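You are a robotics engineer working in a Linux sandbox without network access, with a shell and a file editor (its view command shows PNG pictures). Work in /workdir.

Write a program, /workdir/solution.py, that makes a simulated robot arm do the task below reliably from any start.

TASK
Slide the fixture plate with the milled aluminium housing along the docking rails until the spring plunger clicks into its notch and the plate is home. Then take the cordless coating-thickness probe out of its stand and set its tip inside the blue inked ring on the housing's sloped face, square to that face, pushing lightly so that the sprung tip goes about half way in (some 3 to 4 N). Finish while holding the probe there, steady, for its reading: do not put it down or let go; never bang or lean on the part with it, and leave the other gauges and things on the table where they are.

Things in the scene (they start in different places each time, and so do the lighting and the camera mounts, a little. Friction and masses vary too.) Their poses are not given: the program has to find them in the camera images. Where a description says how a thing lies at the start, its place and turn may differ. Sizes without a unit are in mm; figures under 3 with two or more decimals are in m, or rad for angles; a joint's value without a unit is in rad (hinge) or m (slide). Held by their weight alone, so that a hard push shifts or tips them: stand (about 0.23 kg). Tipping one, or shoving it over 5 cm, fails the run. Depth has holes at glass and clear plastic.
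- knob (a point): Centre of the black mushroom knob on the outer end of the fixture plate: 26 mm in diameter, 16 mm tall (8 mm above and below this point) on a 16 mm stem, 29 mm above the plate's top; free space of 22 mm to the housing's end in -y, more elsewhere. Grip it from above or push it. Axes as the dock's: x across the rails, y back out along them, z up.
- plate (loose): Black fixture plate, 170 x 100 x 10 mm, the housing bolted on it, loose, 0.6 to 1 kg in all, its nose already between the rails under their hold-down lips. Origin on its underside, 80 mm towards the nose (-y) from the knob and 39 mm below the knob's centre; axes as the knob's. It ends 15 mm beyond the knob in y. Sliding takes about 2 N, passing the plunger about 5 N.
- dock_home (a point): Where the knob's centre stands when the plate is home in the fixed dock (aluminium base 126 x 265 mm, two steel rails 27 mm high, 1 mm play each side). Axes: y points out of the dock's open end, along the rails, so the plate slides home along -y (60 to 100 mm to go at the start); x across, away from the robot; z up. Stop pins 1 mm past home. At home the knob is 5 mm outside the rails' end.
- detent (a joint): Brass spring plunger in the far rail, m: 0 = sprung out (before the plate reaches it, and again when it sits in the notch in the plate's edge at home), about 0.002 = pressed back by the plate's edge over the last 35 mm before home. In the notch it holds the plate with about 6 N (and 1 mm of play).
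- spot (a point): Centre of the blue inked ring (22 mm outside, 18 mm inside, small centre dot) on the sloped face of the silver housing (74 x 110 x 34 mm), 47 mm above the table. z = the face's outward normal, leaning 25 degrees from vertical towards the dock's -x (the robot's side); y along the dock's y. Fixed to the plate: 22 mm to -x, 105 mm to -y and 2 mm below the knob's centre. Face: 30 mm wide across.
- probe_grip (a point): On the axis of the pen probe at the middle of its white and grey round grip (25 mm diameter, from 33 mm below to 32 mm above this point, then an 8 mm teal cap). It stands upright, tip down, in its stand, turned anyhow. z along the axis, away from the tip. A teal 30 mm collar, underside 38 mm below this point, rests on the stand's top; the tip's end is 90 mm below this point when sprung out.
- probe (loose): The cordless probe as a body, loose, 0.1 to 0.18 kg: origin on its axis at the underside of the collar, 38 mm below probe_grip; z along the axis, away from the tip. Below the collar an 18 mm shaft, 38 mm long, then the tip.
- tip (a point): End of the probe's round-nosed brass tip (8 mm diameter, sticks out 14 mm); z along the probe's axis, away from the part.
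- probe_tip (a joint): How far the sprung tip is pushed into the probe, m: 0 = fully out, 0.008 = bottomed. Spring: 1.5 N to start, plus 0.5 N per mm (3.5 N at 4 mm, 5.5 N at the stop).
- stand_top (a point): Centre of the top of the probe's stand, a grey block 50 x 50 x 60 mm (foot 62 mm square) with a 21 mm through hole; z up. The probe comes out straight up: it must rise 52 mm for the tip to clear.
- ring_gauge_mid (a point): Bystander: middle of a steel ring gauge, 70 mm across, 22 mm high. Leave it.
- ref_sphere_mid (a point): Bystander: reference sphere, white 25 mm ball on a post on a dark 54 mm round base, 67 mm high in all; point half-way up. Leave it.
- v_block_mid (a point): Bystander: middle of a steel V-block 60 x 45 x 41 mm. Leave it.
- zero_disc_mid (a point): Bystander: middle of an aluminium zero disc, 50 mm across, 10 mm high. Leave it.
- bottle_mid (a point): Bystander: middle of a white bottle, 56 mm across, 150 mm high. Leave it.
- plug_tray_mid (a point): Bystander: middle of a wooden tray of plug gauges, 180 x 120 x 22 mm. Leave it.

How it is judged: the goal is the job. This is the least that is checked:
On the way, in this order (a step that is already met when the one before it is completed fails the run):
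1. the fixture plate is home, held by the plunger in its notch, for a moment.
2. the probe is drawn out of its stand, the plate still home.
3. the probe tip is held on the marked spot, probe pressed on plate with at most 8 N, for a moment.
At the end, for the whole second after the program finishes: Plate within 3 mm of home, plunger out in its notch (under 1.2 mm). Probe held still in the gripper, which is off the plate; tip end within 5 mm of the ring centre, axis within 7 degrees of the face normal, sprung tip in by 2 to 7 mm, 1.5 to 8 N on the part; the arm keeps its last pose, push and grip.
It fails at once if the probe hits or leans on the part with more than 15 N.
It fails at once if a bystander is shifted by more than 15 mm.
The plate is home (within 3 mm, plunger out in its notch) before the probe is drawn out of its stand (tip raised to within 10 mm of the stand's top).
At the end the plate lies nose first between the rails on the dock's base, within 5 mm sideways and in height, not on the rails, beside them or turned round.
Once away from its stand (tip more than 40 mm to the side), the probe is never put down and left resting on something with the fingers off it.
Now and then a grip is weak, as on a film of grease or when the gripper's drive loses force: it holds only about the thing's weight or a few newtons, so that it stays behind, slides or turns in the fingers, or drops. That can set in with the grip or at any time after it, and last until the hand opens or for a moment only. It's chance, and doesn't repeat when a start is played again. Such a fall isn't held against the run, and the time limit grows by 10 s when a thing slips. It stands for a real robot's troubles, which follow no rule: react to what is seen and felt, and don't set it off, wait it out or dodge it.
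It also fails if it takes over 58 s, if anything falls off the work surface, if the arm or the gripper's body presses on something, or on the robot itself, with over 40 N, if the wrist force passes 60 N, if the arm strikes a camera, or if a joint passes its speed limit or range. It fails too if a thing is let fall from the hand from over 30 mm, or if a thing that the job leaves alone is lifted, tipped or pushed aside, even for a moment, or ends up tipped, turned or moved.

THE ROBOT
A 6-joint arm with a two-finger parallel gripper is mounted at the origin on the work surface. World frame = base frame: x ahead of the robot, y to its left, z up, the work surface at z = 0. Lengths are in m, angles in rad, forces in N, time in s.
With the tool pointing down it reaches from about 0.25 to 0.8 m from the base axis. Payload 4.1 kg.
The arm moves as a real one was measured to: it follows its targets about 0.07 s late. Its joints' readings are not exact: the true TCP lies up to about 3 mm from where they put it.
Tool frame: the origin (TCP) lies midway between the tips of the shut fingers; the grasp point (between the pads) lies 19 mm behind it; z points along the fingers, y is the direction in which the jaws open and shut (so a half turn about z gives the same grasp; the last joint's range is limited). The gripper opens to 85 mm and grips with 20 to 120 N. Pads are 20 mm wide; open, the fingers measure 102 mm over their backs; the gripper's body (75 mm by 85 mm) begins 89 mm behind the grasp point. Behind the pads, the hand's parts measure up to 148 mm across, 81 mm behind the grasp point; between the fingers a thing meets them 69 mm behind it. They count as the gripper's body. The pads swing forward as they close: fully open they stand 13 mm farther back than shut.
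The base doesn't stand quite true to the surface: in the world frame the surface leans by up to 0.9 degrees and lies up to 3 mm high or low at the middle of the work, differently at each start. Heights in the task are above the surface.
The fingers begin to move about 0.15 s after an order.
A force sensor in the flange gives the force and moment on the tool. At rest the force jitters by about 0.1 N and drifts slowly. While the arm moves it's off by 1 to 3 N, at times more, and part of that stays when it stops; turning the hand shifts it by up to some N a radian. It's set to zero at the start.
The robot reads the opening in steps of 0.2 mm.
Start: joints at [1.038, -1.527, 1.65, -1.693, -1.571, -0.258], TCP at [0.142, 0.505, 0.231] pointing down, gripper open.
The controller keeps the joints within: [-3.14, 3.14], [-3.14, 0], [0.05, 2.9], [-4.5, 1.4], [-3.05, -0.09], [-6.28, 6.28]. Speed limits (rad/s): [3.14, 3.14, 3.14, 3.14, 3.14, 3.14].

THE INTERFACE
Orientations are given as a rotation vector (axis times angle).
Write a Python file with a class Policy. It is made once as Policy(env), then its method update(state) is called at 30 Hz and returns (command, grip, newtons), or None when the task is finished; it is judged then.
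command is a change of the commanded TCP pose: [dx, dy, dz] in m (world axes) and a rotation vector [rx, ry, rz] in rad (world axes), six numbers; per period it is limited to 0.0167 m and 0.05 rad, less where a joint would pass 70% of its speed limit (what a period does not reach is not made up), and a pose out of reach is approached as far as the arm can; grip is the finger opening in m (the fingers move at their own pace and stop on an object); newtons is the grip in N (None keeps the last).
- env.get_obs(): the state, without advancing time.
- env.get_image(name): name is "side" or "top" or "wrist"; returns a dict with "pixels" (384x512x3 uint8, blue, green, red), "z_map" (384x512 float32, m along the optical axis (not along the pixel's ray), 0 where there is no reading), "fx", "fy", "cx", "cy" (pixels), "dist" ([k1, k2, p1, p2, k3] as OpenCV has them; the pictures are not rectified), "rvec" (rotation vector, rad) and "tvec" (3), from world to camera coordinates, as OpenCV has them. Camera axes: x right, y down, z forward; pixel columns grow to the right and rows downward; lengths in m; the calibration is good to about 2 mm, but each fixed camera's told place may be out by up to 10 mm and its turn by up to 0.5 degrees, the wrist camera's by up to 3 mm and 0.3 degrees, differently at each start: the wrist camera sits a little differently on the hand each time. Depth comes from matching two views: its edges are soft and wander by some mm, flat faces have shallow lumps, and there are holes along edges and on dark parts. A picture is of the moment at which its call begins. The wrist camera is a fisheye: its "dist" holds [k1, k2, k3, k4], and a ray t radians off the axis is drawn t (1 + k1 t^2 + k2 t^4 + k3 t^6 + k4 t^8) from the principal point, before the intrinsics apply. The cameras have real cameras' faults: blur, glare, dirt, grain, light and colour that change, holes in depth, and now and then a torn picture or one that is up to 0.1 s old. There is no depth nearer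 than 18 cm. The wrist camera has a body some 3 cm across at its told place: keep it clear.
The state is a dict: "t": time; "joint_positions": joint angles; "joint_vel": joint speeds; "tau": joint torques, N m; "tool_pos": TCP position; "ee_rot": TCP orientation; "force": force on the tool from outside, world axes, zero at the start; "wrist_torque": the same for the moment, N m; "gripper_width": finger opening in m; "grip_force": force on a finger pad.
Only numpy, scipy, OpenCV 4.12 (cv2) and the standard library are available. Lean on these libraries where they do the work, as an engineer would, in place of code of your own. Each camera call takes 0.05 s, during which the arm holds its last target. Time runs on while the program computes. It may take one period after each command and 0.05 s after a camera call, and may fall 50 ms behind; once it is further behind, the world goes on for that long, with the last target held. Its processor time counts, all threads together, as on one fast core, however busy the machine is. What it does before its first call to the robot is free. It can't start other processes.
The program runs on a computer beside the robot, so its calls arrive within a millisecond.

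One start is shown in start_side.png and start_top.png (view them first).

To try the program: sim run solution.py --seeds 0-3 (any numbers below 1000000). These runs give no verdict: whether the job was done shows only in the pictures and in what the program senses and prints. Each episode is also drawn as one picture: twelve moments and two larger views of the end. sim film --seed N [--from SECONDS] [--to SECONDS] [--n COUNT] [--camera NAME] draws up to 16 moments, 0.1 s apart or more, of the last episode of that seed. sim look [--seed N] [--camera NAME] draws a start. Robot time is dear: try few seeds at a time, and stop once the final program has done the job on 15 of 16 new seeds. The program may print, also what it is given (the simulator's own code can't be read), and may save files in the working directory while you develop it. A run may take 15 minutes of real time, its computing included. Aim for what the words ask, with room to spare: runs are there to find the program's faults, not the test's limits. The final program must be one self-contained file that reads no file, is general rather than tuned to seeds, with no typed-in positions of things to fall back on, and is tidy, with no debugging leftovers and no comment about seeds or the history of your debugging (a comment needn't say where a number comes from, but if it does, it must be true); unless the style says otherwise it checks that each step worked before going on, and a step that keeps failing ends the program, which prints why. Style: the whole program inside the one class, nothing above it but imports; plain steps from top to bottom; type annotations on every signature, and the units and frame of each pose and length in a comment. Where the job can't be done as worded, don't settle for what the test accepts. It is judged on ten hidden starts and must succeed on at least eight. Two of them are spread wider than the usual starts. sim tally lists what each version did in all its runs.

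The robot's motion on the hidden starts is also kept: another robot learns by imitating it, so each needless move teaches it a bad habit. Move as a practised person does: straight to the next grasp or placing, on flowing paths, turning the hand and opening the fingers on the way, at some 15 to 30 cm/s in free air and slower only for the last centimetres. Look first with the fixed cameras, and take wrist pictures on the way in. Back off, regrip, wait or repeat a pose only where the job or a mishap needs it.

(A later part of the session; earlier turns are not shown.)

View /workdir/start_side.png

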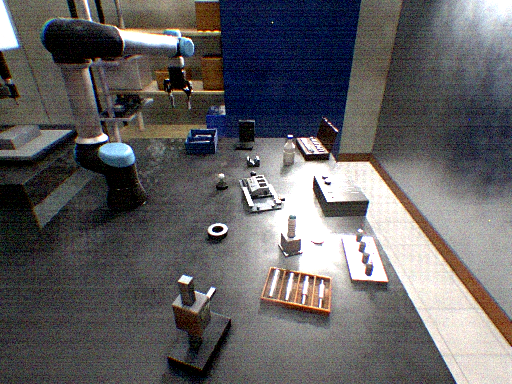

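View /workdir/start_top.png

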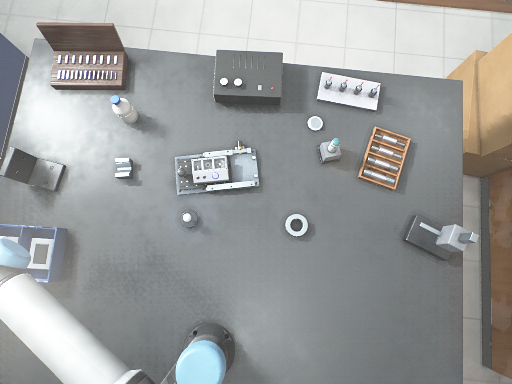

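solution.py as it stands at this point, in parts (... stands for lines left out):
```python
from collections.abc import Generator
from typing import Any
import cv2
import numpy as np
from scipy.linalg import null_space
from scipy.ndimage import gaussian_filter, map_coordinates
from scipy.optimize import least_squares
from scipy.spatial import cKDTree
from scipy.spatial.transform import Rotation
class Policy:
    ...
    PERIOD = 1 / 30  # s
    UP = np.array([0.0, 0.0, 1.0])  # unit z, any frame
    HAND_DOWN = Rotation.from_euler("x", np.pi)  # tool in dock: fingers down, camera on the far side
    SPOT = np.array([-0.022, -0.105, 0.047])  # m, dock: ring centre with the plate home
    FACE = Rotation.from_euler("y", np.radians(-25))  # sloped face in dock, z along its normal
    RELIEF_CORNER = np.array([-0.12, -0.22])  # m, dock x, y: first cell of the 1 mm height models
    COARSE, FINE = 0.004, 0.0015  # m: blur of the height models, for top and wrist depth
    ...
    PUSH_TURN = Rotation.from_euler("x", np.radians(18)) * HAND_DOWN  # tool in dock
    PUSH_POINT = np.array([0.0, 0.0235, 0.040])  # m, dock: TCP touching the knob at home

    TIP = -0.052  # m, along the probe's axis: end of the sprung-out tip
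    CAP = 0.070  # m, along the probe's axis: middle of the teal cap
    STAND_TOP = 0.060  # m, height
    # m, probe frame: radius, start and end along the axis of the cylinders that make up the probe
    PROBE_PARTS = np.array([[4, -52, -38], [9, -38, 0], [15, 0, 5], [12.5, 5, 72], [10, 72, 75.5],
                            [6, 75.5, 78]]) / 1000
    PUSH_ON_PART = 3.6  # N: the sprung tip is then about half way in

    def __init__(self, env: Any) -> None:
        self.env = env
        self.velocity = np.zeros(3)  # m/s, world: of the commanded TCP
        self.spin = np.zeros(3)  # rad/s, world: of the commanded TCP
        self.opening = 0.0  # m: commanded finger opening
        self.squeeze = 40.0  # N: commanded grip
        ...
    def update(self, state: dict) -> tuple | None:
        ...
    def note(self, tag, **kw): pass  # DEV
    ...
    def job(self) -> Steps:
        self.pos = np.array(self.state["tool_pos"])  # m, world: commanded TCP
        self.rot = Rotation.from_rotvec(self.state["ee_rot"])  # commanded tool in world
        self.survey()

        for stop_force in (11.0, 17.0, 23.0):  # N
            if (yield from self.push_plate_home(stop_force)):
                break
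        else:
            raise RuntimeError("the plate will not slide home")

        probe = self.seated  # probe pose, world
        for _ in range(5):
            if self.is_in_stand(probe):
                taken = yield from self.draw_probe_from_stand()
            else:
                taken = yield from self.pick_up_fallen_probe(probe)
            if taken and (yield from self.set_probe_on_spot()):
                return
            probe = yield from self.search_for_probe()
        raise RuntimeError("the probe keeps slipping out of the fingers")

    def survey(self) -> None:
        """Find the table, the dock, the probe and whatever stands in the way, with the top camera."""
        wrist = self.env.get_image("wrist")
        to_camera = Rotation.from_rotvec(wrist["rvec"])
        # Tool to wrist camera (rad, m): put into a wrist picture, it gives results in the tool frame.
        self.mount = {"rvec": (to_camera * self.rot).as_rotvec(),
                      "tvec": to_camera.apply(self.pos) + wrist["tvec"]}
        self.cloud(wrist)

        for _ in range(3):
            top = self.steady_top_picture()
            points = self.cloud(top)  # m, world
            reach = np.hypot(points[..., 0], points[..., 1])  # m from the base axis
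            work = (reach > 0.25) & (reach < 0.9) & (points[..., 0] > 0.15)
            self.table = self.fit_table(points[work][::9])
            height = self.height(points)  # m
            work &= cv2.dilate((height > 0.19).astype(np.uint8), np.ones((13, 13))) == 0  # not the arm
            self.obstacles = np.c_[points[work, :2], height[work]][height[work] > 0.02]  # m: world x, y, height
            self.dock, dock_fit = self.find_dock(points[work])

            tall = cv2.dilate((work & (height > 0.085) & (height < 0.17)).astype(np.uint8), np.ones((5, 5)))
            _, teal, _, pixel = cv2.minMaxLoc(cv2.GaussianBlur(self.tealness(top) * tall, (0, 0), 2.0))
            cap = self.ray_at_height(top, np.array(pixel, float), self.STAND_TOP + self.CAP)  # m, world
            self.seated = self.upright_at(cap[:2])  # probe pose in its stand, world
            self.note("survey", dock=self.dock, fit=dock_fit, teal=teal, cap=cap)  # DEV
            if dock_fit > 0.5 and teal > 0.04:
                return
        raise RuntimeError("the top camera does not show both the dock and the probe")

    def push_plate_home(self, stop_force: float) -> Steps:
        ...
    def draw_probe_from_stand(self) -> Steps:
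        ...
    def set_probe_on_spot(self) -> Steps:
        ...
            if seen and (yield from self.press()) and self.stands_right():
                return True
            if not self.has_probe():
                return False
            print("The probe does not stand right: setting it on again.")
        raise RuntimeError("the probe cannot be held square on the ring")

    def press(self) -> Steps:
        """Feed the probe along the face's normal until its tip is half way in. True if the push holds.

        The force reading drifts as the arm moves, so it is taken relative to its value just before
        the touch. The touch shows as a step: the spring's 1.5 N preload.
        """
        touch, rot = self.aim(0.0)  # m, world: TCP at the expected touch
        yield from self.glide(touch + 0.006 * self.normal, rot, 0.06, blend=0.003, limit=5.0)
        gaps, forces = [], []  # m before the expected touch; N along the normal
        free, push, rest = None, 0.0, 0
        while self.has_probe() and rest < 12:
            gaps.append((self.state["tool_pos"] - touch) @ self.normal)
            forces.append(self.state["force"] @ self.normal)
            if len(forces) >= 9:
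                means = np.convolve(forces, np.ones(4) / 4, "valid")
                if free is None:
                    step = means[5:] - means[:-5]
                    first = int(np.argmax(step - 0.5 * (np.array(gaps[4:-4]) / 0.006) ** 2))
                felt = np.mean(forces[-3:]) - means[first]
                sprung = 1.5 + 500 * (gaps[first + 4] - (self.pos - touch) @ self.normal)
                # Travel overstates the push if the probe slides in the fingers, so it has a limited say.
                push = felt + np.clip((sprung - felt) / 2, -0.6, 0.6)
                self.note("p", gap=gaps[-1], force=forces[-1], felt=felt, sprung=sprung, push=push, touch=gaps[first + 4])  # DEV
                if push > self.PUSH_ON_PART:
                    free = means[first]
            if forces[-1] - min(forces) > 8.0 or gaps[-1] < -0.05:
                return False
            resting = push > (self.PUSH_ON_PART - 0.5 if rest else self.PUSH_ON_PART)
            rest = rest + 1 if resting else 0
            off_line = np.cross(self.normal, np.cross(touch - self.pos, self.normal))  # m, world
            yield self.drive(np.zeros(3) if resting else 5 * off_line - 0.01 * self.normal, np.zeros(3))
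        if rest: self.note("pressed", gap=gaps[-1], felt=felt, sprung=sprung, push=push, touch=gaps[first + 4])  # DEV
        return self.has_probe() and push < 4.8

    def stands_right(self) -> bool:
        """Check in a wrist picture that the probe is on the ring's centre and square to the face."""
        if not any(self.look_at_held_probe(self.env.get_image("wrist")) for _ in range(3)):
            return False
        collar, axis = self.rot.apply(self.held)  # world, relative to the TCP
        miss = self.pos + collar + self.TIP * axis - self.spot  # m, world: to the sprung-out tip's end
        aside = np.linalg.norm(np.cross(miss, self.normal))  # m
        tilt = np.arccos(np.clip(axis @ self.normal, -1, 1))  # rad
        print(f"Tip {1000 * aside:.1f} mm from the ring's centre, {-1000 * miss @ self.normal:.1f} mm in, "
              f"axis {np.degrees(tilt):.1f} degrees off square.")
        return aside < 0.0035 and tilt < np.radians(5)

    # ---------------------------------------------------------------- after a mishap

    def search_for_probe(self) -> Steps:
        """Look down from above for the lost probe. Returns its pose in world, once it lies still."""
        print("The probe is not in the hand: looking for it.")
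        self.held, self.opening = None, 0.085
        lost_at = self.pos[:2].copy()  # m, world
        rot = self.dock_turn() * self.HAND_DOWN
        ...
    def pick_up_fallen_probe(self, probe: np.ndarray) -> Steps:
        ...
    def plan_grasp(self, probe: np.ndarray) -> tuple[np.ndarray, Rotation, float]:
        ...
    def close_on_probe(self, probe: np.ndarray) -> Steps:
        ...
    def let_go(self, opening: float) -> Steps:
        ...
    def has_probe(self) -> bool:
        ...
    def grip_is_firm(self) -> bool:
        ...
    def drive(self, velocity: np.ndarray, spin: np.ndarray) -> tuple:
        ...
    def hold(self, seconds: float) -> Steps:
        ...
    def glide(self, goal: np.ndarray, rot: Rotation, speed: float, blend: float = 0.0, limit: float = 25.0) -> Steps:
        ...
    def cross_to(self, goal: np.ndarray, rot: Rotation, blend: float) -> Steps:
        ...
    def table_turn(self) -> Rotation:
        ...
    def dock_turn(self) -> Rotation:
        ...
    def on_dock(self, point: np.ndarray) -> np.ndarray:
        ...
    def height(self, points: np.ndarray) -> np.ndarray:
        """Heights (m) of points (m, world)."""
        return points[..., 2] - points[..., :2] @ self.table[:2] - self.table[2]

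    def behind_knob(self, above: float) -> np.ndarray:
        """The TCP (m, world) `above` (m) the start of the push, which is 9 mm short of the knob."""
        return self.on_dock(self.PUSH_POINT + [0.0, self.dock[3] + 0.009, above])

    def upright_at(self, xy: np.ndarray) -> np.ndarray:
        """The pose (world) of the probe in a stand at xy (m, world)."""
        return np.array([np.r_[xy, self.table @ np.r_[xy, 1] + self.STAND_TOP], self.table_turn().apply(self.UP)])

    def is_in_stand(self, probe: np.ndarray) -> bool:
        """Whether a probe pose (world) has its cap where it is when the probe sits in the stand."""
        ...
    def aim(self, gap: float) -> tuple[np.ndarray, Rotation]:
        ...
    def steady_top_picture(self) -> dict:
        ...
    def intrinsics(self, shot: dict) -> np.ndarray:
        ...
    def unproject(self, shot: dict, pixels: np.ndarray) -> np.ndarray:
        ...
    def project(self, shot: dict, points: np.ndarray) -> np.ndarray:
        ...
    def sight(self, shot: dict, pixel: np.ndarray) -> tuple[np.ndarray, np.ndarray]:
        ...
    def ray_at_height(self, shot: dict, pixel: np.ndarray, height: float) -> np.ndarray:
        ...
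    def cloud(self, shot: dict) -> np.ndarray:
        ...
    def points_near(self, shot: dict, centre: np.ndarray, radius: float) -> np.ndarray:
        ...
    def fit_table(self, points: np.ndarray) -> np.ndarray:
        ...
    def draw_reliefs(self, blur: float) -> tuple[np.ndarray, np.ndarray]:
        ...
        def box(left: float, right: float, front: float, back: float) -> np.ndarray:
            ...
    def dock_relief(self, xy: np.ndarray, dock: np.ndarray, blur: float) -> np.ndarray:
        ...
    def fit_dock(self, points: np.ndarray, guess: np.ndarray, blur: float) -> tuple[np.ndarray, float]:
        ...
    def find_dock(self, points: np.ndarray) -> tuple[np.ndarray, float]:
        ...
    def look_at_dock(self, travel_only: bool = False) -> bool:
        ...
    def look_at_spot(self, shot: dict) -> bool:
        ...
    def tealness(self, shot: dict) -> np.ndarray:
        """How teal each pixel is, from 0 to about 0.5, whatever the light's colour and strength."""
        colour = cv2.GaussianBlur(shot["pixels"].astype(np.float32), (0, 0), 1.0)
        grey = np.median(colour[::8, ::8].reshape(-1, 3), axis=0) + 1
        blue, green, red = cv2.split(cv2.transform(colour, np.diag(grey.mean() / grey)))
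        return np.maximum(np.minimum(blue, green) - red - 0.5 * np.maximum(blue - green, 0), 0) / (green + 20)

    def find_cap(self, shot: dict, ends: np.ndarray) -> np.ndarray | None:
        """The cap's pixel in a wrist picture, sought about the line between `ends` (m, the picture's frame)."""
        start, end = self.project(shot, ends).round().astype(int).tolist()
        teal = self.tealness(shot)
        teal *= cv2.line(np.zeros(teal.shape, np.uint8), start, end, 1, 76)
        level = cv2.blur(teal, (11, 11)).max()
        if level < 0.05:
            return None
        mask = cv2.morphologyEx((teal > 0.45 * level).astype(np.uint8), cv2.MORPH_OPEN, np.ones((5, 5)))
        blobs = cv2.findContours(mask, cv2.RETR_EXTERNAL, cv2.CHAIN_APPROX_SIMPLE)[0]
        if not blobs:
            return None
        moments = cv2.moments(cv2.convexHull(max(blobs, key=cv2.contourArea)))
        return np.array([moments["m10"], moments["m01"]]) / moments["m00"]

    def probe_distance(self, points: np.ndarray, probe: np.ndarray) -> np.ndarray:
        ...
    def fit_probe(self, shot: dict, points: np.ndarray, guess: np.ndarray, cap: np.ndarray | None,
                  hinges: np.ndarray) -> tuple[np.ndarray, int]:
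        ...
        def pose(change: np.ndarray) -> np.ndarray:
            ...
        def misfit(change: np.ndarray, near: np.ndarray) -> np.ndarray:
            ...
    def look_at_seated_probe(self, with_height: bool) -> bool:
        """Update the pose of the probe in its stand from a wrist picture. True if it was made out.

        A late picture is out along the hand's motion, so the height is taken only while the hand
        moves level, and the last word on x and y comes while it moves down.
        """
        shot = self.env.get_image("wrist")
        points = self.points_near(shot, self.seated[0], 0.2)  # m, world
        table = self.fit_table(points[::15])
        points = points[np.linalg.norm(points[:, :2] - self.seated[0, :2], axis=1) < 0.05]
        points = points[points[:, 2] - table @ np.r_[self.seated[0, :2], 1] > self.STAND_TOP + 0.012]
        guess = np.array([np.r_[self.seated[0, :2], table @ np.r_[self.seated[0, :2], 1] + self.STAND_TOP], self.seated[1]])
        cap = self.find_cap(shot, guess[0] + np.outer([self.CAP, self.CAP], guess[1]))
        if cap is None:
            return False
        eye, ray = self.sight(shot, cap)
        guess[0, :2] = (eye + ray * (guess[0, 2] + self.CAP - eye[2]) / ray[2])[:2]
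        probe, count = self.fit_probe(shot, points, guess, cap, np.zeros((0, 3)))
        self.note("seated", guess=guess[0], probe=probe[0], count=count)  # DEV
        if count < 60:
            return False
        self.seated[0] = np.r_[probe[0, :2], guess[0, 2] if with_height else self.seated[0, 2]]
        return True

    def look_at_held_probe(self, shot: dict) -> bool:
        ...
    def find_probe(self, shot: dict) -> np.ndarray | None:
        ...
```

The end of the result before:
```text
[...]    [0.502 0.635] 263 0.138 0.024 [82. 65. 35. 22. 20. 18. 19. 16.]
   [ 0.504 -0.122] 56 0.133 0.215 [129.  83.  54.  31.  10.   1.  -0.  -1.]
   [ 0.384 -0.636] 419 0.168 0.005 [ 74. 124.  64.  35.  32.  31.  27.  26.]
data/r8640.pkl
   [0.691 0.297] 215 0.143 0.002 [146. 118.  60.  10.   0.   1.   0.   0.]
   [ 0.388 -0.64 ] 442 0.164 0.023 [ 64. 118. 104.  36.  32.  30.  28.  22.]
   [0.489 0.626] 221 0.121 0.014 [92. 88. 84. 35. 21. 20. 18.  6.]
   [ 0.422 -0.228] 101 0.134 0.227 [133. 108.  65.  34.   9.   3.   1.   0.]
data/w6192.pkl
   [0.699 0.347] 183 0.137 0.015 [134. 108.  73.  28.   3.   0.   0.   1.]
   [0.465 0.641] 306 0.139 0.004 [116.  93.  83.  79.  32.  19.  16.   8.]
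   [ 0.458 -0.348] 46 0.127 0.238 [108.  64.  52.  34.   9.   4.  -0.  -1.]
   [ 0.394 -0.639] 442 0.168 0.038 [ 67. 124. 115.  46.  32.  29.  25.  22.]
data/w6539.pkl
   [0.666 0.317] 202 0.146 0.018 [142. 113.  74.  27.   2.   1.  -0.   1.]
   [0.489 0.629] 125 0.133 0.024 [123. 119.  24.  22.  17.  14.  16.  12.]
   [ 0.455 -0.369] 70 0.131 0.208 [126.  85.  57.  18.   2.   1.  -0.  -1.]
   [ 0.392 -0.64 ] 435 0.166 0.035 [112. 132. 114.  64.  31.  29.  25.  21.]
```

```bash
cd /workdir; python3 - <<'E'
s=open('solution.py').read()
def between(a,b,new):
    global s
    i=s.index(a);j=s.index(b,i);s=s[:i]+new+s[j:]
between("\n            tall = cv2.dilate(","        raise RuntimeError(\"the top camera",'''            stand, stand_fit = self.find_stand(top, points, work)
            self.seated = self.upright_at(stand, self.table)  # probe pose in its stand, world
            self.note("survey", dock=self.dock, fit=dock_fit, stand_fit=stand_fit, stand=stand)  # DEV
            if dock_fit > 0.5 and stand_fit > 0.17:
                return
''')
between("    def upright_at","    def aim",'''    def upright_at(self, xy: np.ndarray, table: np.ndarray) -> np.ndarray:
        """The pose (world) of the probe in a stand at xy (m, world) on a table plane (m, world)."""
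        return np.array([np.r_[xy, table @ np.r_[xy, 1] + self.STAND_TOP], self.table_turn().apply(self.UP)])

''')
between("        probe = self.seated  # probe","        raise RuntimeError(\"the probe keeps",'''        probe = self.seated  # probe pose, world
        for _ in range(5):
            cap = probe[0] + self.CAP * probe[1]  # m, world
            if self.height(cap) > self.STAND_TOP + self.CAP - 0.015:
                self.seated = self.upright_at(cap[:2], self.table)
                taken = yield from self.draw_probe_from_stand()
            else:
                taken = yield from self.pick_up_fallen_probe(probe)
            if taken and (yield from self.set_probe_on_spot()):
                return
            probe = yield from self.search_for_probe()
''')
between("    def find_cap","    def find_cap",'''    def find_stand(self, shot: dict, points: np.ndarray, usable: np.ndarray) -> tuple[np.ndarray, float]:
        """Find the upright probe in a top picture and its points (m, world): tall, slim, alone and teal.

        Returns its xy (m, world) and a score, to which shape and colour each add up to about 0.25.
        """
        height, teal = self.height(points), cv2.GaussianBlur(self.tealness(shot), (0, 0), 2.0)
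        tall = cv2.morphologyEx((usable & (height > 0.09)).astype(np.uint8), cv2.MORPH_CLOSE, np.ones((5, 5)))
        count, labels = cv2.connectedComponents(tall)
        best = (np.zeros(2), 0.0)
        for label in range(1, count):
            blob = (labels == label) & usable
            area = np.sum((shot["z_map"][blob] / shot["fx"]) ** 2)  # m^2
            if area < 1e-4 or not 0.11 < (top := np.percentile(height[blob], 90)) < 0.155:
                continue
            xy = np.median(points[blob & (height > top - 0.015), :2], axis=0)  # m, world
            around = usable & (np.abs(np.linalg.norm(points[..., :2] - xy, axis=-1) - 0.052) < 0.01)
            alone = around.any() and np.median(height[around]) < 0.012
            score = 0.25 * alone * np.exp(-(np.log(area / 6.5e-4) / 0.7) ** 2) + teal[blob].max()
            if score > best[1]:
                best = (xy, score)
        return best

''')
between('''        points = points[np.linalg.norm(points[:, :2] - self.seated[0, :2], axis=1) < 0.05]''',"        self.note(\"seated\"",'''        guess = self.upright_at(self.seated[0, :2], table)
        offsets = points - guess[0]  # m, world
        on_cap = (np.linalg.norm(offsets[:, :2], axis=1) < 0.045) & (np.abs(offsets[:, 2] - self.CAP - 0.003) < 0.009)
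        if np.count_nonzero(on_cap) < 20:
            return False
        guess[0, :2] = np.median(points[on_cap, :2], axis=0)
        points = points[(np.linalg.norm(offsets[:, :2], axis=1) < 0.06) & (offsets[:, 2] > 0.012)]
        cap = self.find_cap(shot, guess[0] + np.outer([self.CAP, self.CAP], guess[1]))
        probe, count = self.fit_probe(shot, points, guess, cap, np.zeros((0, 3)))
''')
between("    def press(self)","    def stands_right",'''    def press(self) -> Steps:
        """Feed the probe along the face's normal until its tip is half way in. True if it stays so.

        The force reading drifts as the arm moves. So the touch is found as the step that the spring's
        preload makes in it, and the tip's travel is measured from there.
        """
        touch, rot = self.aim(0.0)  # m, world: TCP at the expected touch
        collar = self.held[0]  # m, tool
        yield from self.glide(touch + 0.006 * self.normal, rot, 0.07, blend=0.003, limit=5.0)
        gaps, forces = [], []  # m before the expected touch; N along the normal
        while True:
            gaps.append((self.state["tool_pos"] - touch) @ self.normal)
            forces.append(self.state["force"] @ self.normal)
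            if not self.has_probe() or forces[-1] - min(forces) > 8.0 or gaps[-1] < -0.06:
                return False
            if len(forces) >= 9:
                means = np.convolve(forces, np.ones(4) / 4, "valid")
                step = int(np.argmax(means[5:] - means[:-5] - np.minimum((np.array(gaps[4:-4]) / 0.008) ** 2, 0.6)))
                free = means[step]  # N read just before the touch
                touched = gaps[step + 4]  # m
                felt = np.mean(forces[-3:]) - free
                fed = touched - (self.pos - touch) @ self.normal  # m
                self.note("p", gap=gaps[-1], force=forces[-1], felt=felt, fed=fed, touch=touched)  # DEV
                if (fed > self.HALF_IN and felt > 2.3) or felt > 4.2:
                    break
            off_line = np.cross(self.normal, np.cross(touch - self.pos, self.normal))  # m, world
            yield self.drive(5 * off_line - 0.01 * self.normal, np.zeros(3))

        # What the probe slides back in the fingers is missing from the tip's travel.
        for _ in range(8):
            yield from self.hold(0.1)
            forces = []
            for _ in range(6):
                yield self.drive(np.zeros(3), np.zeros(3))
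                forces.append(self.state["force"] @ self.normal - free)
            if not (self.has_probe() and self.stands_right()):
                return False
            slid = (self.held[0] - collar) @ self.held[1]  # m
            by_travel = touched - (self.pos - touch) @ self.normal - (slid if slid > 0.0012 else 0.0)  # m
            by_force = (np.mean(forces[3:]) - 1.5) / 500  # m: 1.5 N preload, 500 N/m
            depth = by_force + np.clip(0.6 * (by_travel - by_force), -0.0015, 0.0015)  # m
            self.note("pressed", by_travel=by_travel, by_force=by_force, slid=slid, touched=touched)  # DEV
            if abs(depth - self.HALF_IN) < 0.0012 and np.mean(forces[:3]) - np.mean(forces[3:]) < 0.4:
                print(f"Holding the probe with its tip {1000 * depth:.1f} mm in, at {np.mean(forces[3:]):.1f} N.")
                return True
            yield from self.glide(self.pos + (depth - self.HALF_IN) * self.normal, rot, 0.012, limit=5.0)
        return False

''')
s=s.replace('''        print(f"Tip {1000 * aside:.1f} mm from the ring's centre, {-1000 * miss @ self.normal:.1f} mm in, "
              f"axis {np.degrees(tilt):.1f} degrees off square.")
''','''        print(f"The tip is {1000 * aside:.1f} mm from the ring's centre, {np.degrees(tilt):.1f} degrees off square.")
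''')
s=s.replace("    PUSH_ON_PART = 3.6  # N: the sprung tip is then about half way in\n","    HALF_IN = 0.004  # m: half the sprung tip's travel\n")
s=s.replace('''        if level < 0.05:
            return None''','''        if level < 0.035:
            return None''')
s=s.replace('''        if not blobs:
            return None
        moments = cv2.moments(cv2.convexHull(max(blobs, key=cv2.contourArea)))
        return np.array([moments["m10"], moments["m01"]]) / moments["m00"]''','''        if not blobs:
            return None
        moments = cv2.moments(cv2.convexHull(max(blobs, key=cv2.contourArea)))
        if not 120 < moments["m00"] < 2200:  # pixels
            return None
        return np.array([moments["m10"], moments["m01"]]) / moments["m00"]''')
open('solution.py','w').write(s)
E
cat > off3.py <<'E'
import pickle,glob,numpy as np,cv2,solution,time
class E:
    def get_image(s,n):
        if n=='wrist': return s.w
        s.i+=1;return s.T[s.i%len(s.T)]
for f in sorted(glob.glob('data/*')):
    d=pickle.load(open(f,'rb'));e=E();e.i=0
    e.T=[i for n,o,i in d['ims'] if n=='top'] if f[5]=='r' else [d[k] for k in('top','top2') if k in d]
    e.w=d['wrist'] if 'wrist' in d else d['ims'][0][2]
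    p=solution.Policy(e);p.note=lambda t,**k:print(t,{a:np.round(b,4).tolist() for a,b in k.items()});p.pos=np.zeros(3);p.rot=solution.Rotation.identity();t=time.process_time();p.survey()
    if f[5]=='r':
        for t,g,n,k in d['notes']:
            if g=='seated':
                e.w=d['ims'][n-1][2];p.look_at_seated_probe(True);fc=p.find_cap;p.find_cap=lambda *a:None;p.look_at_seated_probe(True);p.find_cap=fc
E
OMP_NUM_THREADS=1 python3 off3.py
```

```text
survey {'dock': [0.5011, 0.0919, -0.2141, 0.0915], 'fit': 0.7683, 'stand_fit': 0.4378, 'stand': [0.6571999788284302, -0.24420000612735748]}
survey {'dock': [0.5477, 0.0279, 0.0436, 0.0777], 'fit': 0.7531, 'stand_fit': 0.4771, 'stand': [0.4781000018119812, -0.3125]}
survey {'dock': [0.4928, 0.1884, 0.2249, 0.0743], 'fit': 0.7846, 'stand_fit': 0.4488, 'stand': [0.49140000343322754, -0.3224000036716461]}
survey {'dock': [0.5373, 0.1212, -0.2711, 0.0951], 'fit': 0.7811, 'stand_fit': 0.4334, 'stand': [0.35749998688697815, 0.25360000133514404]}
survey {'dock': [0.6116, 0.1143, -0.2199, 0.0784], 'fit': 0.7194, 'stand_fit': 0.4819, 'stand': [0.49639999866485596, -0.3434000015258789]}
survey {'dock': [0.5106, 0.1877, -0.0984, 0.0744], 'fit': 0.778, 'stand_fit': 0.4506, 'stand': [0.4950999915599823, -0.24529999494552612]}
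survey {'dock': [0.6471, -0.0084, 0.1223, 0.0952], 'fit': 0.778, 'stand_fit': 0.3809, 'stand': [0.47209998965263367, 0.21529999375343323]}
seated {'guess': [0.4653, 0.2074, 0.0603], 'probe': [0.4624, 0.2159, 0.062], 'count': 386}
seated {'guess': [0.4653, 0.2076, 0.0603], 'probe': [0.4624, 0.2159, 0.0621], 'count': 384}
seated {'guess': [0.4662, 0.2164, 0.0608], 'probe': [0.4619, 0.216, 0.0625], 'count': 614}
seated {'guess': [0.4662, 0.2164, 0.0608], 'probe': [0.462, 0.2161, 0.0626], 'count': 607}
survey {'dock': [0.5039, 0.1777, -0.2265, 0.0975], 'fit': 0.7994, 'stand_fit': 0.2889, 'stand': [0.32850000262260437, 0.24400000274181366]}
seated {'guess': [0.3463, 0.2479, 0.054], 'probe': [0.3426, 0.249, 0.0559], 'count': 542}
seated {'guess': [0.3464, 0.248, 0.054], 'probe': [0.3428, 0.249, 0.0551], 'count': 595}
seated {'guess': [0.3459, 0.2475, 0.0541], 'probe': [0.3431, 0.2487, 0.0557], 'count': 619}
seated {'guess': [0.3459, 0.2475, 0.0541], 'probe': [0.3434, 0.2487, 0.0552], 'count': 660}
survey {'dock': [0.5889, 0.1235, -0.1931, 0.0651], 'fit': 0.7729, 'stand_fit': 0.4376, 'stand': [0.5041999816894531, -0.12189999967813492]}
seated {'guess': [0.5124, -0.1254, 0.0639], 'probe': [0.506, -0.1242, 0.0659], 'count': 469}
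seated {'guess': [0.5124, -0.1254, 0.0638], 'probe': [0.506, -0.1238, 0.0667], 'count': 442}
seated {'guess': [0.5103, -0.1252, 0.0637], 'probe': [0.5058, -0.1237, 0.0657], 'count': 505}
seated {'guess': [0.5103, -0.1252, 0.0637], 'probe': [0.5057, -0.1243, 0.0655], 'count': 521}
survey {'dock': [0.5683, 0.0387, 0.1358, 0.074], 'fit': 0.85, 'stand_fit': 0.4374, 'stand': [0.42170000076293945, -0.22759999334812164]}
seated {'guess': [0.4253, -0.2254, 0.0596], 'probe': [0.4217, -0.2258, 0.0614], 'count': 674}
seated {'guess': [0.4253, -0.2254, 0.0596], 'probe': [0.4222, -0.2259, 0.0611], 'count': 696}
survey {'dock': [0.6198, 0.1783, -0.1429, 0.0972], 'fit': 0.6814, 'stand_fit': 0.3911, 'stand': [0.4580000042915344, -0.3483999967575073]}
survey {'dock': [0.6523, 0.1151, -0.0676, 0.0895], 'fit': 0.6906, 'stand_fit': 0.4552, 'stand': [0.4546000063419342, -0.3693000078201294]}
```

```bash
cd /workdir; cat > drop.py <<'E'

_Logged = Policy
class Policy(_Logged):
    t0=None
    def update(self, s):
        r=super().update(s)
        if self.t0 is None and hasattr(self,'normal'):
            self.t0=s['t']+np.random.default_rng(int(abs(self.dock[0])*1e4)).uniform(.35,1.2); print('drop at',self.t0)
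        if r is not None and self.t0 is not None and self.t0<s['t']<self.t0+.3: r=(r[0],.032,r[2])
        return r
E
cat solution.py harness.py > dev.py; cat dev.py drop.py > devdrop.py; sim run dev.py --seeds 12-15 | grep -v -e ' dock dock' -e seated -e survey -e drawn;  sim run devdrop.py --seeds 8-9 | grep -v -e ' dock dock' -e seated -e survey
```

```text
seed 12: ran (14.22 s, 0.16 s of it while the program computed)
  peaks (forces smoothed over 0.04 s; joint_speed as a share of its limit): {'wrist_N': 13.82, 'joint_speed': 0.21}
  printed:
    4.79 pushed left=-0.0046 force=13.3686
    8.44 held collar=[-0.0009, -0.0001, 0.0121] tip=[-0.0019, -0.0001, 0.0641] tilt=-1.0169 count=376.0 cap=[235.438, 277.654]
    8.79 held collar=[-0.0008, -0.0003, 0.0125] tip=[-0.0012, -0.0003, 0.0645] tilt=-0.5245 count=419.0 cap=[235.4674, 277.6783]
    8.79 lift slid=0.0003 seen=1.0 firm=1.0
    9.97 held collar=[-0.0007, -0.0003, 0.013] tip=[-0.001, -0.0003, 0.065] tilt=-0.321 count=415.0 cap=[235.659, 277.5565]
    10.46 held collar=[-0.0006, -0.0003, 0.0132] tip=[-0.001, -0.0003, 0.0652] tilt=-0.337 count=415.0 cap=[235.639, 277.3605]
    10.54 ring score=0.7714 shift=[-0.0015, -0.0015, 0.0022]
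    10.81 held collar=[-0.0007, -0.0003, 0.0127] tip=[-0.0013, -0.0003, 0.0647] tilt=-0.6184 count=412.0 cap=[235.8015, 277.5753]
    10.89 ring score=0.809 shift=[0.0, 0.0005, 0.0001]
    12.82 held collar=[-0.0008, -0.0003, 0.0134] tip=[-0.001, -0.0003, 0.0654] tilt=-0.1774 count=428.0 cap=[235.7223, 277.67]
    The tip is 0.3 mm from the ring's centre, 0.4 degrees off square.
    12.82 pressed by_travel=0.0042 by_force=0.0046 slid=-0.0007 touched=-0.0006
    Holding the probe with its tip 4.4 mm in, at 3.8 N.
    12.82 held collar=[-0.0009, -0.0002, 0.0129] tip=[-0.0015, -0.0002, 0.0649] tilt=-0.69 count=358.0 cap=[235.7348, 277.6977]
    The tip is 0.3 mm from the ring's centre, 0.1 degrees off square.
    data/r6025.pkl slow [(0.0, 0.25)]
seed 13: ran (14.02 s, 0.15 s of it while the program computed)
  peaks (forces smoothed over 0.04 s; joint_speed as a share of its limit): {'wrist_N': 13.47, 'joint_speed': 0.21}
  printed:
    4.78 pushed left=-0.0021 force=12.3968
    8.33 held collar=[-0.0002, 0.0011, 0.0129] tip=[-0.0001, 0.0011, 0.0649] tilt=0.1278 count=384.0 cap=[237.6678, 277.6479]
    8.68 held collar=[-0.0006, 0.0012, 0.0125] tip=[-0.0009, 0.0012, 0.0644] tilt=-0.3389 count=413.0 cap=[237.6806, 277.7547]
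    8.68 lift slid=-0.0004 seen=1.0 firm=1.0
    9.83 held collar=[-0.0005, 0.0016, 0.0124] tip=[-0.001, 0.0016, 0.0644] tilt=-0.5389 count=403.0 cap=[238.0722, 277.6874]
    10.32 held collar=[-0.0006, 0.0015, 0.0123] tip=[-0.001, 0.0015, 0.0643] tilt=-0.4956 count=405.0 cap=[238.0968, 277.6475]
    10.40 ring score=0.8465 shift=[-0.0025, -0.002, 0.0019]
    10.67 held collar=[-0.0006, 0.0015, 0.0122] tip=[-0.0013, 0.0015, 0.0642] tilt=-0.7489 count=406.0 cap=[238.2153, 277.6828]
    10.75 ring score=0.8052 shift=[-0.0, -0.0, 0.0]
    12.62 held collar=[-0.0008, 0.0015, 0.0118] tip=[-0.0017, 0.0015, 0.0638] tilt=-0.9673 count=416.0 cap=[238.2594, 277.7588]
    The tip is 0.5 mm from the ring's centre, 0.3 degrees off square.
    12.62 pressed by_travel=0.0042 by_force=0.0051 slid=0.0004 touched=0.0001
    Holding the probe with its tip 4.5 mm in, at 4.1 N.
    12.62 held collar=[-0.0003, 0.0015, 0.0131] tip=[-0.0001, 0.0015, 0.0651] tilt=0.1294 count=416.0 cap=[238.2146, 277.7303]
    The tip is 1.1 mm from the ring's centre, 0.8 degrees off square.
    data/r1633.pkl slow [(0.0, 0.24)]
seed 14: ran (12.71 s, 0.14 s of it while the program computed)
  peaks (forces smoothed over 0.04 s; joint_speed as a share of its limit): {'wrist_N': 12.42, 'joint_speed': 0.36}
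  printed:
    4.61 pushed left=-0.0025 force=11.0545
    7.56 held collar=[-0.0009, 0.0006, 0.013] tip=[-0.0013, 0.0006, 0.065] tilt=-0.391 count=398.0 cap=[237.1841, 277.3663]
    7.91 held collar=[-0.0007, 0.0006, 0.0128] tip=[-0.0007, 0.0006, 0.0648] tilt=-0.0587 count=420.0 cap=[236.8713, 277.8409]
    7.91 lift slid=-0.0002 seen=1.0 firm=1.0
    8.53 held collar=[-0.0009, 0.0005, 0.0134] tip=[-0.0011, 0.0005, 0.0654] tilt=-0.1385 count=410.0 cap=[237.0039, 277.5483]
    9.01 held collar=[-0.0009, 0.0006, 0.0128] tip=[-0.0013, 0.0006, 0.0648] tilt=-0.4534 count=394.0 cap=[236.8978, 277.9132]
    9.09 ring score=0.8395 shift=[-0.003, -0.0015, 0.0016]
    9.36 held collar=[-0.001, 0.0005, 0.0125] tip=[-0.0015, 0.0005, 0.0645] tilt=-0.5758 count=404.0 cap=[237.0076, 277.9832]
    9.44 ring score=0.8235 shift=[0.0, 0.0005, -0.0002]
    11.31 held collar=[-0.0007, 0.0005, 0.0133] tip=[-0.0007, 0.0005, 0.0653] tilt=-0.0616 count=436.0 cap=[236.9345, 277.9754]
    The tip is 0.7 mm from the ring's centre, 0.5 degrees off square.
    11.31 pressed by_travel=0.0042 by_force=0.0024 slid=-0.0008 touched=-0.0002
    Holding the probe with its tip 3.5 mm in, at 2.7 N.
    11.31 held collar=[-0.0011, 0.0007, 0.013] tip=[-0.0013, 0.0007, 0.065] tilt=-0.2555 count=413.0 cap=[237.1673, 277.9019]
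    The tip is 0.2 mm from the ring's centre, 0.3 degrees off square.
    data/r0498.pkl slow [(0.0, 0.24)]
seed 15: ran (13.78 s, 0.15 s of it while the program computed)
  peaks (forces smoothed over 0.04 s; joint_speed as a share of its limit): {'wrist_N': 14.45, 'joint_speed': 0.2}
  printed:
    4.68 pushed left=-0.0057 force=12.7068
    8.17 held collar=[0.0, -0.0028, 0.0115] tip=[-0.0008, -0.0028, 0.0635] tilt=-0.8879 count=356.0 cap=[231.1181, 277.0463]
    8.52 held collar=[0.0002, -0.0029, 0.0121] tip=[-0.0001, -0.0029, 0.0641] tilt=-0.4074 count=369.0 cap=[231.0583, 276.6493]
    8.52 lift slid=0.0006 seen=1.0 firm=1.0
    9.60 held collar=[0.0001, -0.0026, 0.0115] tip=[-0.0006, -0.0026, 0.0635] tilt=-0.731 count=375.0 cap=[231.452, 277.2076]
    10.12 held collar=[0.0, -0.003, 0.0119] tip=[-0.0003, -0.003, 0.0639] tilt=-0.3575 count=379.0 cap=[231.4739, 277.3198]
    10.20 ring score=0.798 shift=[-0.0025, -0.0, 0.001]
    10.47 held collar=[-0.0, -0.0029, 0.0117] tip=[-0.0006, -0.0029, 0.0637] tilt=-0.6148 count=385.0 cap=[231.506, 277.2745]
    10.55 ring score=0.8303 shift=[0.0005, 0.0005, 0.0002]
    12.38 held collar=[0.0002, -0.003, 0.0115] tip=[-0.0005, -0.003, 0.0635] tilt=-0.7023 count=393.0 cap=[231.4812, 277.3195]
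    The tip is 0.1 mm from the ring's centre, 0.1 degrees off square.
    12.38 pressed by_travel=0.0042 by_force=0.0048 slid=0.0002 touched=0.0004
    Holding the probe with its tip 4.4 mm in, at 3.9 N.
    12.38 held collar=[-0.0, -0.0029, 0.0116] tip=[-0.0006, -0.0029, 0.0636] tilt=-0.5811 count=376.0 cap=[231.5657, 277.595]
    The tip is 0.0 mm from the ring's centre, 0.0 degrees off square.
    data/r0196.pkl slow [(0.0, 0.24)]
4 run
seed 8: ran (43.61 s, 0.17 s of it while the program computed)
  peaks (forces smoothed over 0.04 s; joint_speed as a share of its limit): {'wrist_N': 11.98, 'joint_speed': 0.49}
  printed:
    4.68 pushed left=-0.0029 force=11.201
    7.80 held collar=[-0.0003, -0.0013, 0.0124] tip=[-0.0006, -0.0013, 0.0644] tilt=-0.4021 count=375.0 cap=[233.7203, 277.6268]
    8.15 held collar=[0.0, -0.0013, 0.0127] tip=[0.0003, -0.0013, 0.0647] tilt=0.2985 count=401.0 cap=[233.8375, 277.7851]
    8.15 lift slid=0.0003 seen=1.0 firm=1.0
    drop at 8.767211081659143
    8.77 held collar=[0.0, -0.0012, 0.0129] tip=[0.0002, -0.0012, 0.0649] tilt=0.1213 count=392.0 cap=[233.9185, 277.4643]
    9.28 held collar=[-0.0004, 0.0053, 0.0089] tip=[-0.0001, 0.0053, 0.0609] tilt=0.2991 count=0.0 cap=[244.3253, 281.7612]
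    9.37 ring score=0.8262 shift=[-0.0025, -0.001, -0.0003]
    The probe is not in the hand: looking for it.
    10.47 found score=0.657 guess=[0.8241, -0.3908, 0.0118, 0.309, 0.9511, 0.0] probe=[0.8247, -0.3924, 0.0095, 0.2701, 0.9623, -0.0328] count=271.0
    10.72 found score=0.6236 guess=[0.3693, -0.0803, 0.011, -0.9728, 0.2068, -0.1045] probe=[0.3814, -0.0836, 0.0138, -0.9732, 0.2286, -0.024] count=733.0
    10.97 found score=0.6511 guess=[0.315, -0.0638, 0.0144, 0.9135, -0.4067, 0.0] probe=[0.3177, -0.0686, 0.0122, 0.9739, -0.2254, 0.0256] count=527.0
    11.22 found score=0.6705 guess=[0.3153, -0.0638, 0.0153, 0.9135, -0.4067, 0.0] probe=[0.3164, -0.0678, 0.0122, 0.9691, -0.2458, 0.0198] count=534.0
    11.22 plan hits=3.0 grasp=[0.3447, -0.075, 0.0087] opening=0.046 probe=[0.3164, -0.0678, 0.0122, 0.9691, -0.2458, 0.0198]
    14.47 found score=0.6934 guess=[0.316, -0.0655, 0.0118, 0.9345, -0.3401, 0.1045] probe=[0.3167, -0.0668, 0.0118, 0.9675, -0.2502, 0.0365] count=1342.0
    14.47 plan hits=3.0 grasp=[0.3368, -0.072, 0.0086] opening=0.046 probe=[0.3167, -0.0668, 0.0118, 0.9675, -0.2502, 0.0365]
    16.08 held collar=[0.018, -0.0034, 0.0044] tip=[0.0647, -0.0034, 0.0274] tilt=63.7996 count=1151.0 cap=[236.3089, 302.1484]
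    16.60 held collar=[0.0156, -0.0028, -0.0002] tip=[0.0659, -0.0028, 0.013] tilt=75.3467 count=882.0 cap=[238.1165, 302.4549]
    18.75 held collar=[0.0162, -0.0037, 0.0] tip=[0.0665, -0.0037, 0.0131] tilt=75.434 count=849.0 cap=[236.8375, 301.7353]
    19.20 held collar=[0.0158, -0.0046, -0.0001] tip=[0.0663, -0.0046, 0.0124] tilt=76.1632 count=764.0 cap=[235.5854, 301.7747]
    19.28 ring score=0.7852 shift=[-0.003, -0.0005, 0.0004]
    19.55 held collar=[0.0253, -0.0192, -0.0134] tip=[0.0744, -0.0192, 0.0035] tilt=70.9793 count=404.0 cap=[215.42, 305.0229]
    19.63 ring score=0.6012 shift=[0.0025, 0.0005, 0.0007]
    The probe does not stand right: setting it on again.
    26.20 blocked force=[3.8784, 0.1118, -8.7655] pos=[0.5343, -0.0856, 0.0621]
    26.20 held collar=[0.0291, -0.004, -0.0133] tip=[0.0781, -0.004, 0.004] tilt=70.5567 count=128.0 cap=[234.6402, 301.7614]
    26.28 ring score=0.2242 shift=[0.017, 0.003, 0.0061]
    26.28 noring dock=[0.5294, 0.0412, 0.2334, -0.0003] share=0.4731
    26.92 held collar=[0.0312, -0.0036, -0.0207] tip=[0.0817, -0.0036, -0.0082] tilt=76.1306 count=676.0 cap=[235.8567, 302.0807]
    27.00 ring score=0.517 shift=[-0.0035, 0.0005, -0.0004]
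    The probe does not stand right: setting it on again.
    33.87 blocked force=[3.9237, 0.3073, -7.6301] pos=[0.5225, -0.071, 0.0586]
    33.87 held collar=[0.0319, -0.0046, -0.0197] tip=[0.082, -0.0046, -0.0059] tilt=74.5445 count=573.0 cap=[234.5786, 301.9666]
    34.58 held collar=[0.0323, -0.0042, -0.0196] tip=[0.0824, -0.0042, -0.0054] tilt=74.1548 count=593.0 cap=[234.8634, 301.4472]
    The probe does not stand right: setting it on again.
    34.87 held collar=[0.02, -0.0187, -0.0125] tip=[0.0671, -0.0187, 0.0095] tilt=65.0279 count=409.0 cap=[215.7693, 311.7845]
    34.95 ring score=0.5678 shift=[-0.001, -0.0, -0.0006]
    35.42 held collar=[0.0219, -0.0236, -0.0113] tip=[0.0733, -0.0236, -0.0033] tilt=81.1655 count=226.0 cap=0.0
    35.50 ring score=0.7 shift=[0.0035, -0.0005, 0.0006]
    42.10 held collar=[0.0085, -0.0082, -0.0143] tip=[0.0601, -0.0082, -0.0207] tilt=97.0207 count=19.0 cap=[235.437, 301.7459]
    42.10 held collar=[0.0079, -0.0082, -0.0144] tip=[0.0594, -0.0082, -0.0214] tilt=97.7025 count=20.0 cap=[235.3998, 301.7628]
    42.10 held collar=[0.0148, -0.0059, -0.0134] tip=[0.0668, -0.0059, -0.0129] tilt=89.5205 count=23.0 cap=[235.0232, 301.7194]
    The probe does not stand right: setting it on again.
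    Stopped at 42.1 s: the probe cannot be held square on the ring
    data/r8640.pkl slow [(0.0, 0.18), (10.5, 0.07), (10.7, 0.06), (11.2, 0.07), (14.5, 0.07), (42.1, 0.07)]
seed 9: ran (50.04 s, 0.17 s of it while the program computed)
  peaks (forces smoothed over 0.04 s; joint_speed as a share of its limit): {'wrist_N': 13.42, 'joint_speed': 0.48}
  printed:
    5.12 pushed left=-0.0021 force=12.7965
    7.94 held collar=[-0.0006, 0.0012, 0.0139] tip=[-0.0008, 0.0012, 0.0659] tilt=-0.1387 count=376.0 cap=[238.8778, 276.7151]
    8.29 held collar=[-0.0004, 0.001, 0.0141] tip=[-0.0001, 0.001, 0.0661] tilt=0.3231 count=428.0 cap=[238.7207, 276.9871]
    8.29 lift slid=0.0002 seen=1.0 firm=1.0
    drop at 9.043196114418192
    9.57 held collar=[-0.0001, -0.0006, 0.036] tip=[0.0001, -0.0006, 0.088] tilt=0.2472 count=0.0 cap=[237.9651, 260.9301]
    The probe is not in the hand: looking for it.
    10.82 found score=0.7145 guess=[0.4899, -0.0481, 0.0149, -0.9085, -0.4045, -0.1045] probe=[0.4995, -0.0458, 0.0168, -0.9187, -0.3934, -0.0347] count=892.0
    11.07 found score=0.6481 guess=[0.4877, -0.0489, 0.019, -0.8936, -0.3978, -0.2079] probe=[0.4973, -0.0467, 0.0169, -0.9183, -0.3945, -0.0338] count=838.0
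    11.07 plan hits=3.0 grasp=[0.4603, -0.0627, 0.0092] opening=0.046 probe=[0.4973, -0.0467, 0.0169, -0.9183, -0.3945, -0.0338]
    12.62 found score=1.0474 guess=[0.4961, -0.0449, 0.0169, -0.9397, -0.342, 0.0] probe=[0.4979, -0.0451, 0.0163, -0.9143, -0.4044, -0.0223] count=1988.0
    12.62 plan hits=3.0 grasp=[0.4802, -0.053, 0.0091] opening=0.046 probe=[0.4979, -0.0451, 0.0163, -0.9143, -0.4044, -0.0223]
    14.28 held collar=[0.022, 0.0013, 0.0013] tip=[0.071, 0.0013, 0.0187] tilt=70.4226 count=1883.0 cap=0.0
    14.79 held collar=[0.0845, 0.0013, 0.029] tip=[0.1331, 0.0013, 0.0476] tilt=69.1287 count=835.0 cap=[243.0, 219.1519]
    15.71 held collar=[0.0847, -0.0001, 0.0291] tip=[0.1333, -0.0001, 0.0477] tilt=69.0314 count=819.0 cap=[240.3961, 218.8626]
    16.16 held collar=[0.0846, 0.0, 0.0296] tip=[0.1331, 0.0, 0.0486] tilt=68.5802 count=789.0 cap=[240.3648, 218.7401]
    16.24 ring score=0.8156 shift=[-0.003, -0.0, -0.0]
    16.51 held collar=[0.0844, 0.0002, 0.0288] tip=[0.133, 0.0002, 0.0473] tilt=69.1618 count=791.0 cap=[240.6376, 219.3425]
    16.59 ring score=0.8716 shift=[0.0015, 0.0005, 0.0001]
    The probe does not stand right: setting it on again.
    24.46 held collar=[0.0846, 0.0001, 0.029] tip=[0.1331, 0.0001, 0.0477] tilt=69.014 count=811.0 cap=[240.6114, 219.0345]
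    24.54 ring score=0.7317 shift=[-0.0025, -0.0, -0.0001]
    24.84 held collar=[0.0847, 0.0003, 0.0289] tip=[0.1333, 0.0003, 0.0475] tilt=69.1066 count=830.0 cap=[240.8012, 218.9617]
    24.93 ring score=0.8228 shift=[0.0025, -0.0, 0.0001]
    The probe does not stand right: setting it on again.
    32.73 held collar=[0.0846, -0.0001, 0.0291] tip=[0.1332, -0.0001, 0.0478] tilt=68.9612 count=814.0 cap=[240.4604, 218.9522]
    32.81 ring score=0.7332 shift=[-0.0025, 0.0, -0.0]
    33.11 held collar=[0.0846, 0.0001, 0.029] tip=[0.1332, 0.0001, 0.0475] tilt=69.1127 count=783.0 cap=[240.6317, 219.0548]
    33.19 ring score=0.8239 shift=[0.0025, -0.0, -0.0001]
    The probe does not stand right: setting it on again.
    41.02 held collar=[0.0847, 0.0001, 0.0287] tip=[0.1334, 0.0001, 0.047] tilt=69.3806 count=796.0 cap=[240.6968, 219.0367]
    41.11 ring score=0.7058 shift=[-0.0025, 0.0, 0.0]
    41.41 held collar=[0.0846, 0.0001, 0.0289] tip=[0.1332, 0.0001, 0.0475] tilt=69.1351 count=796.0 cap=[240.4705, 219.0697]
    41.49 ring score=0.827 shift=[0.0025, -0.0, 0.0001]
    The probe does not stand right: setting it on again.
    Stopped at 48.7 s: the probe cannot be held square on the ring
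    data/r0352.pkl slow [(0.0, 0.18), (10.8, 0.06), (12.6, 0.08)]
seed 8 drawn, picture: /workdir/pics/film_24_8.png
seed 9 drawn, picture: /workdir/pics/film_24_9.png
2 run
```

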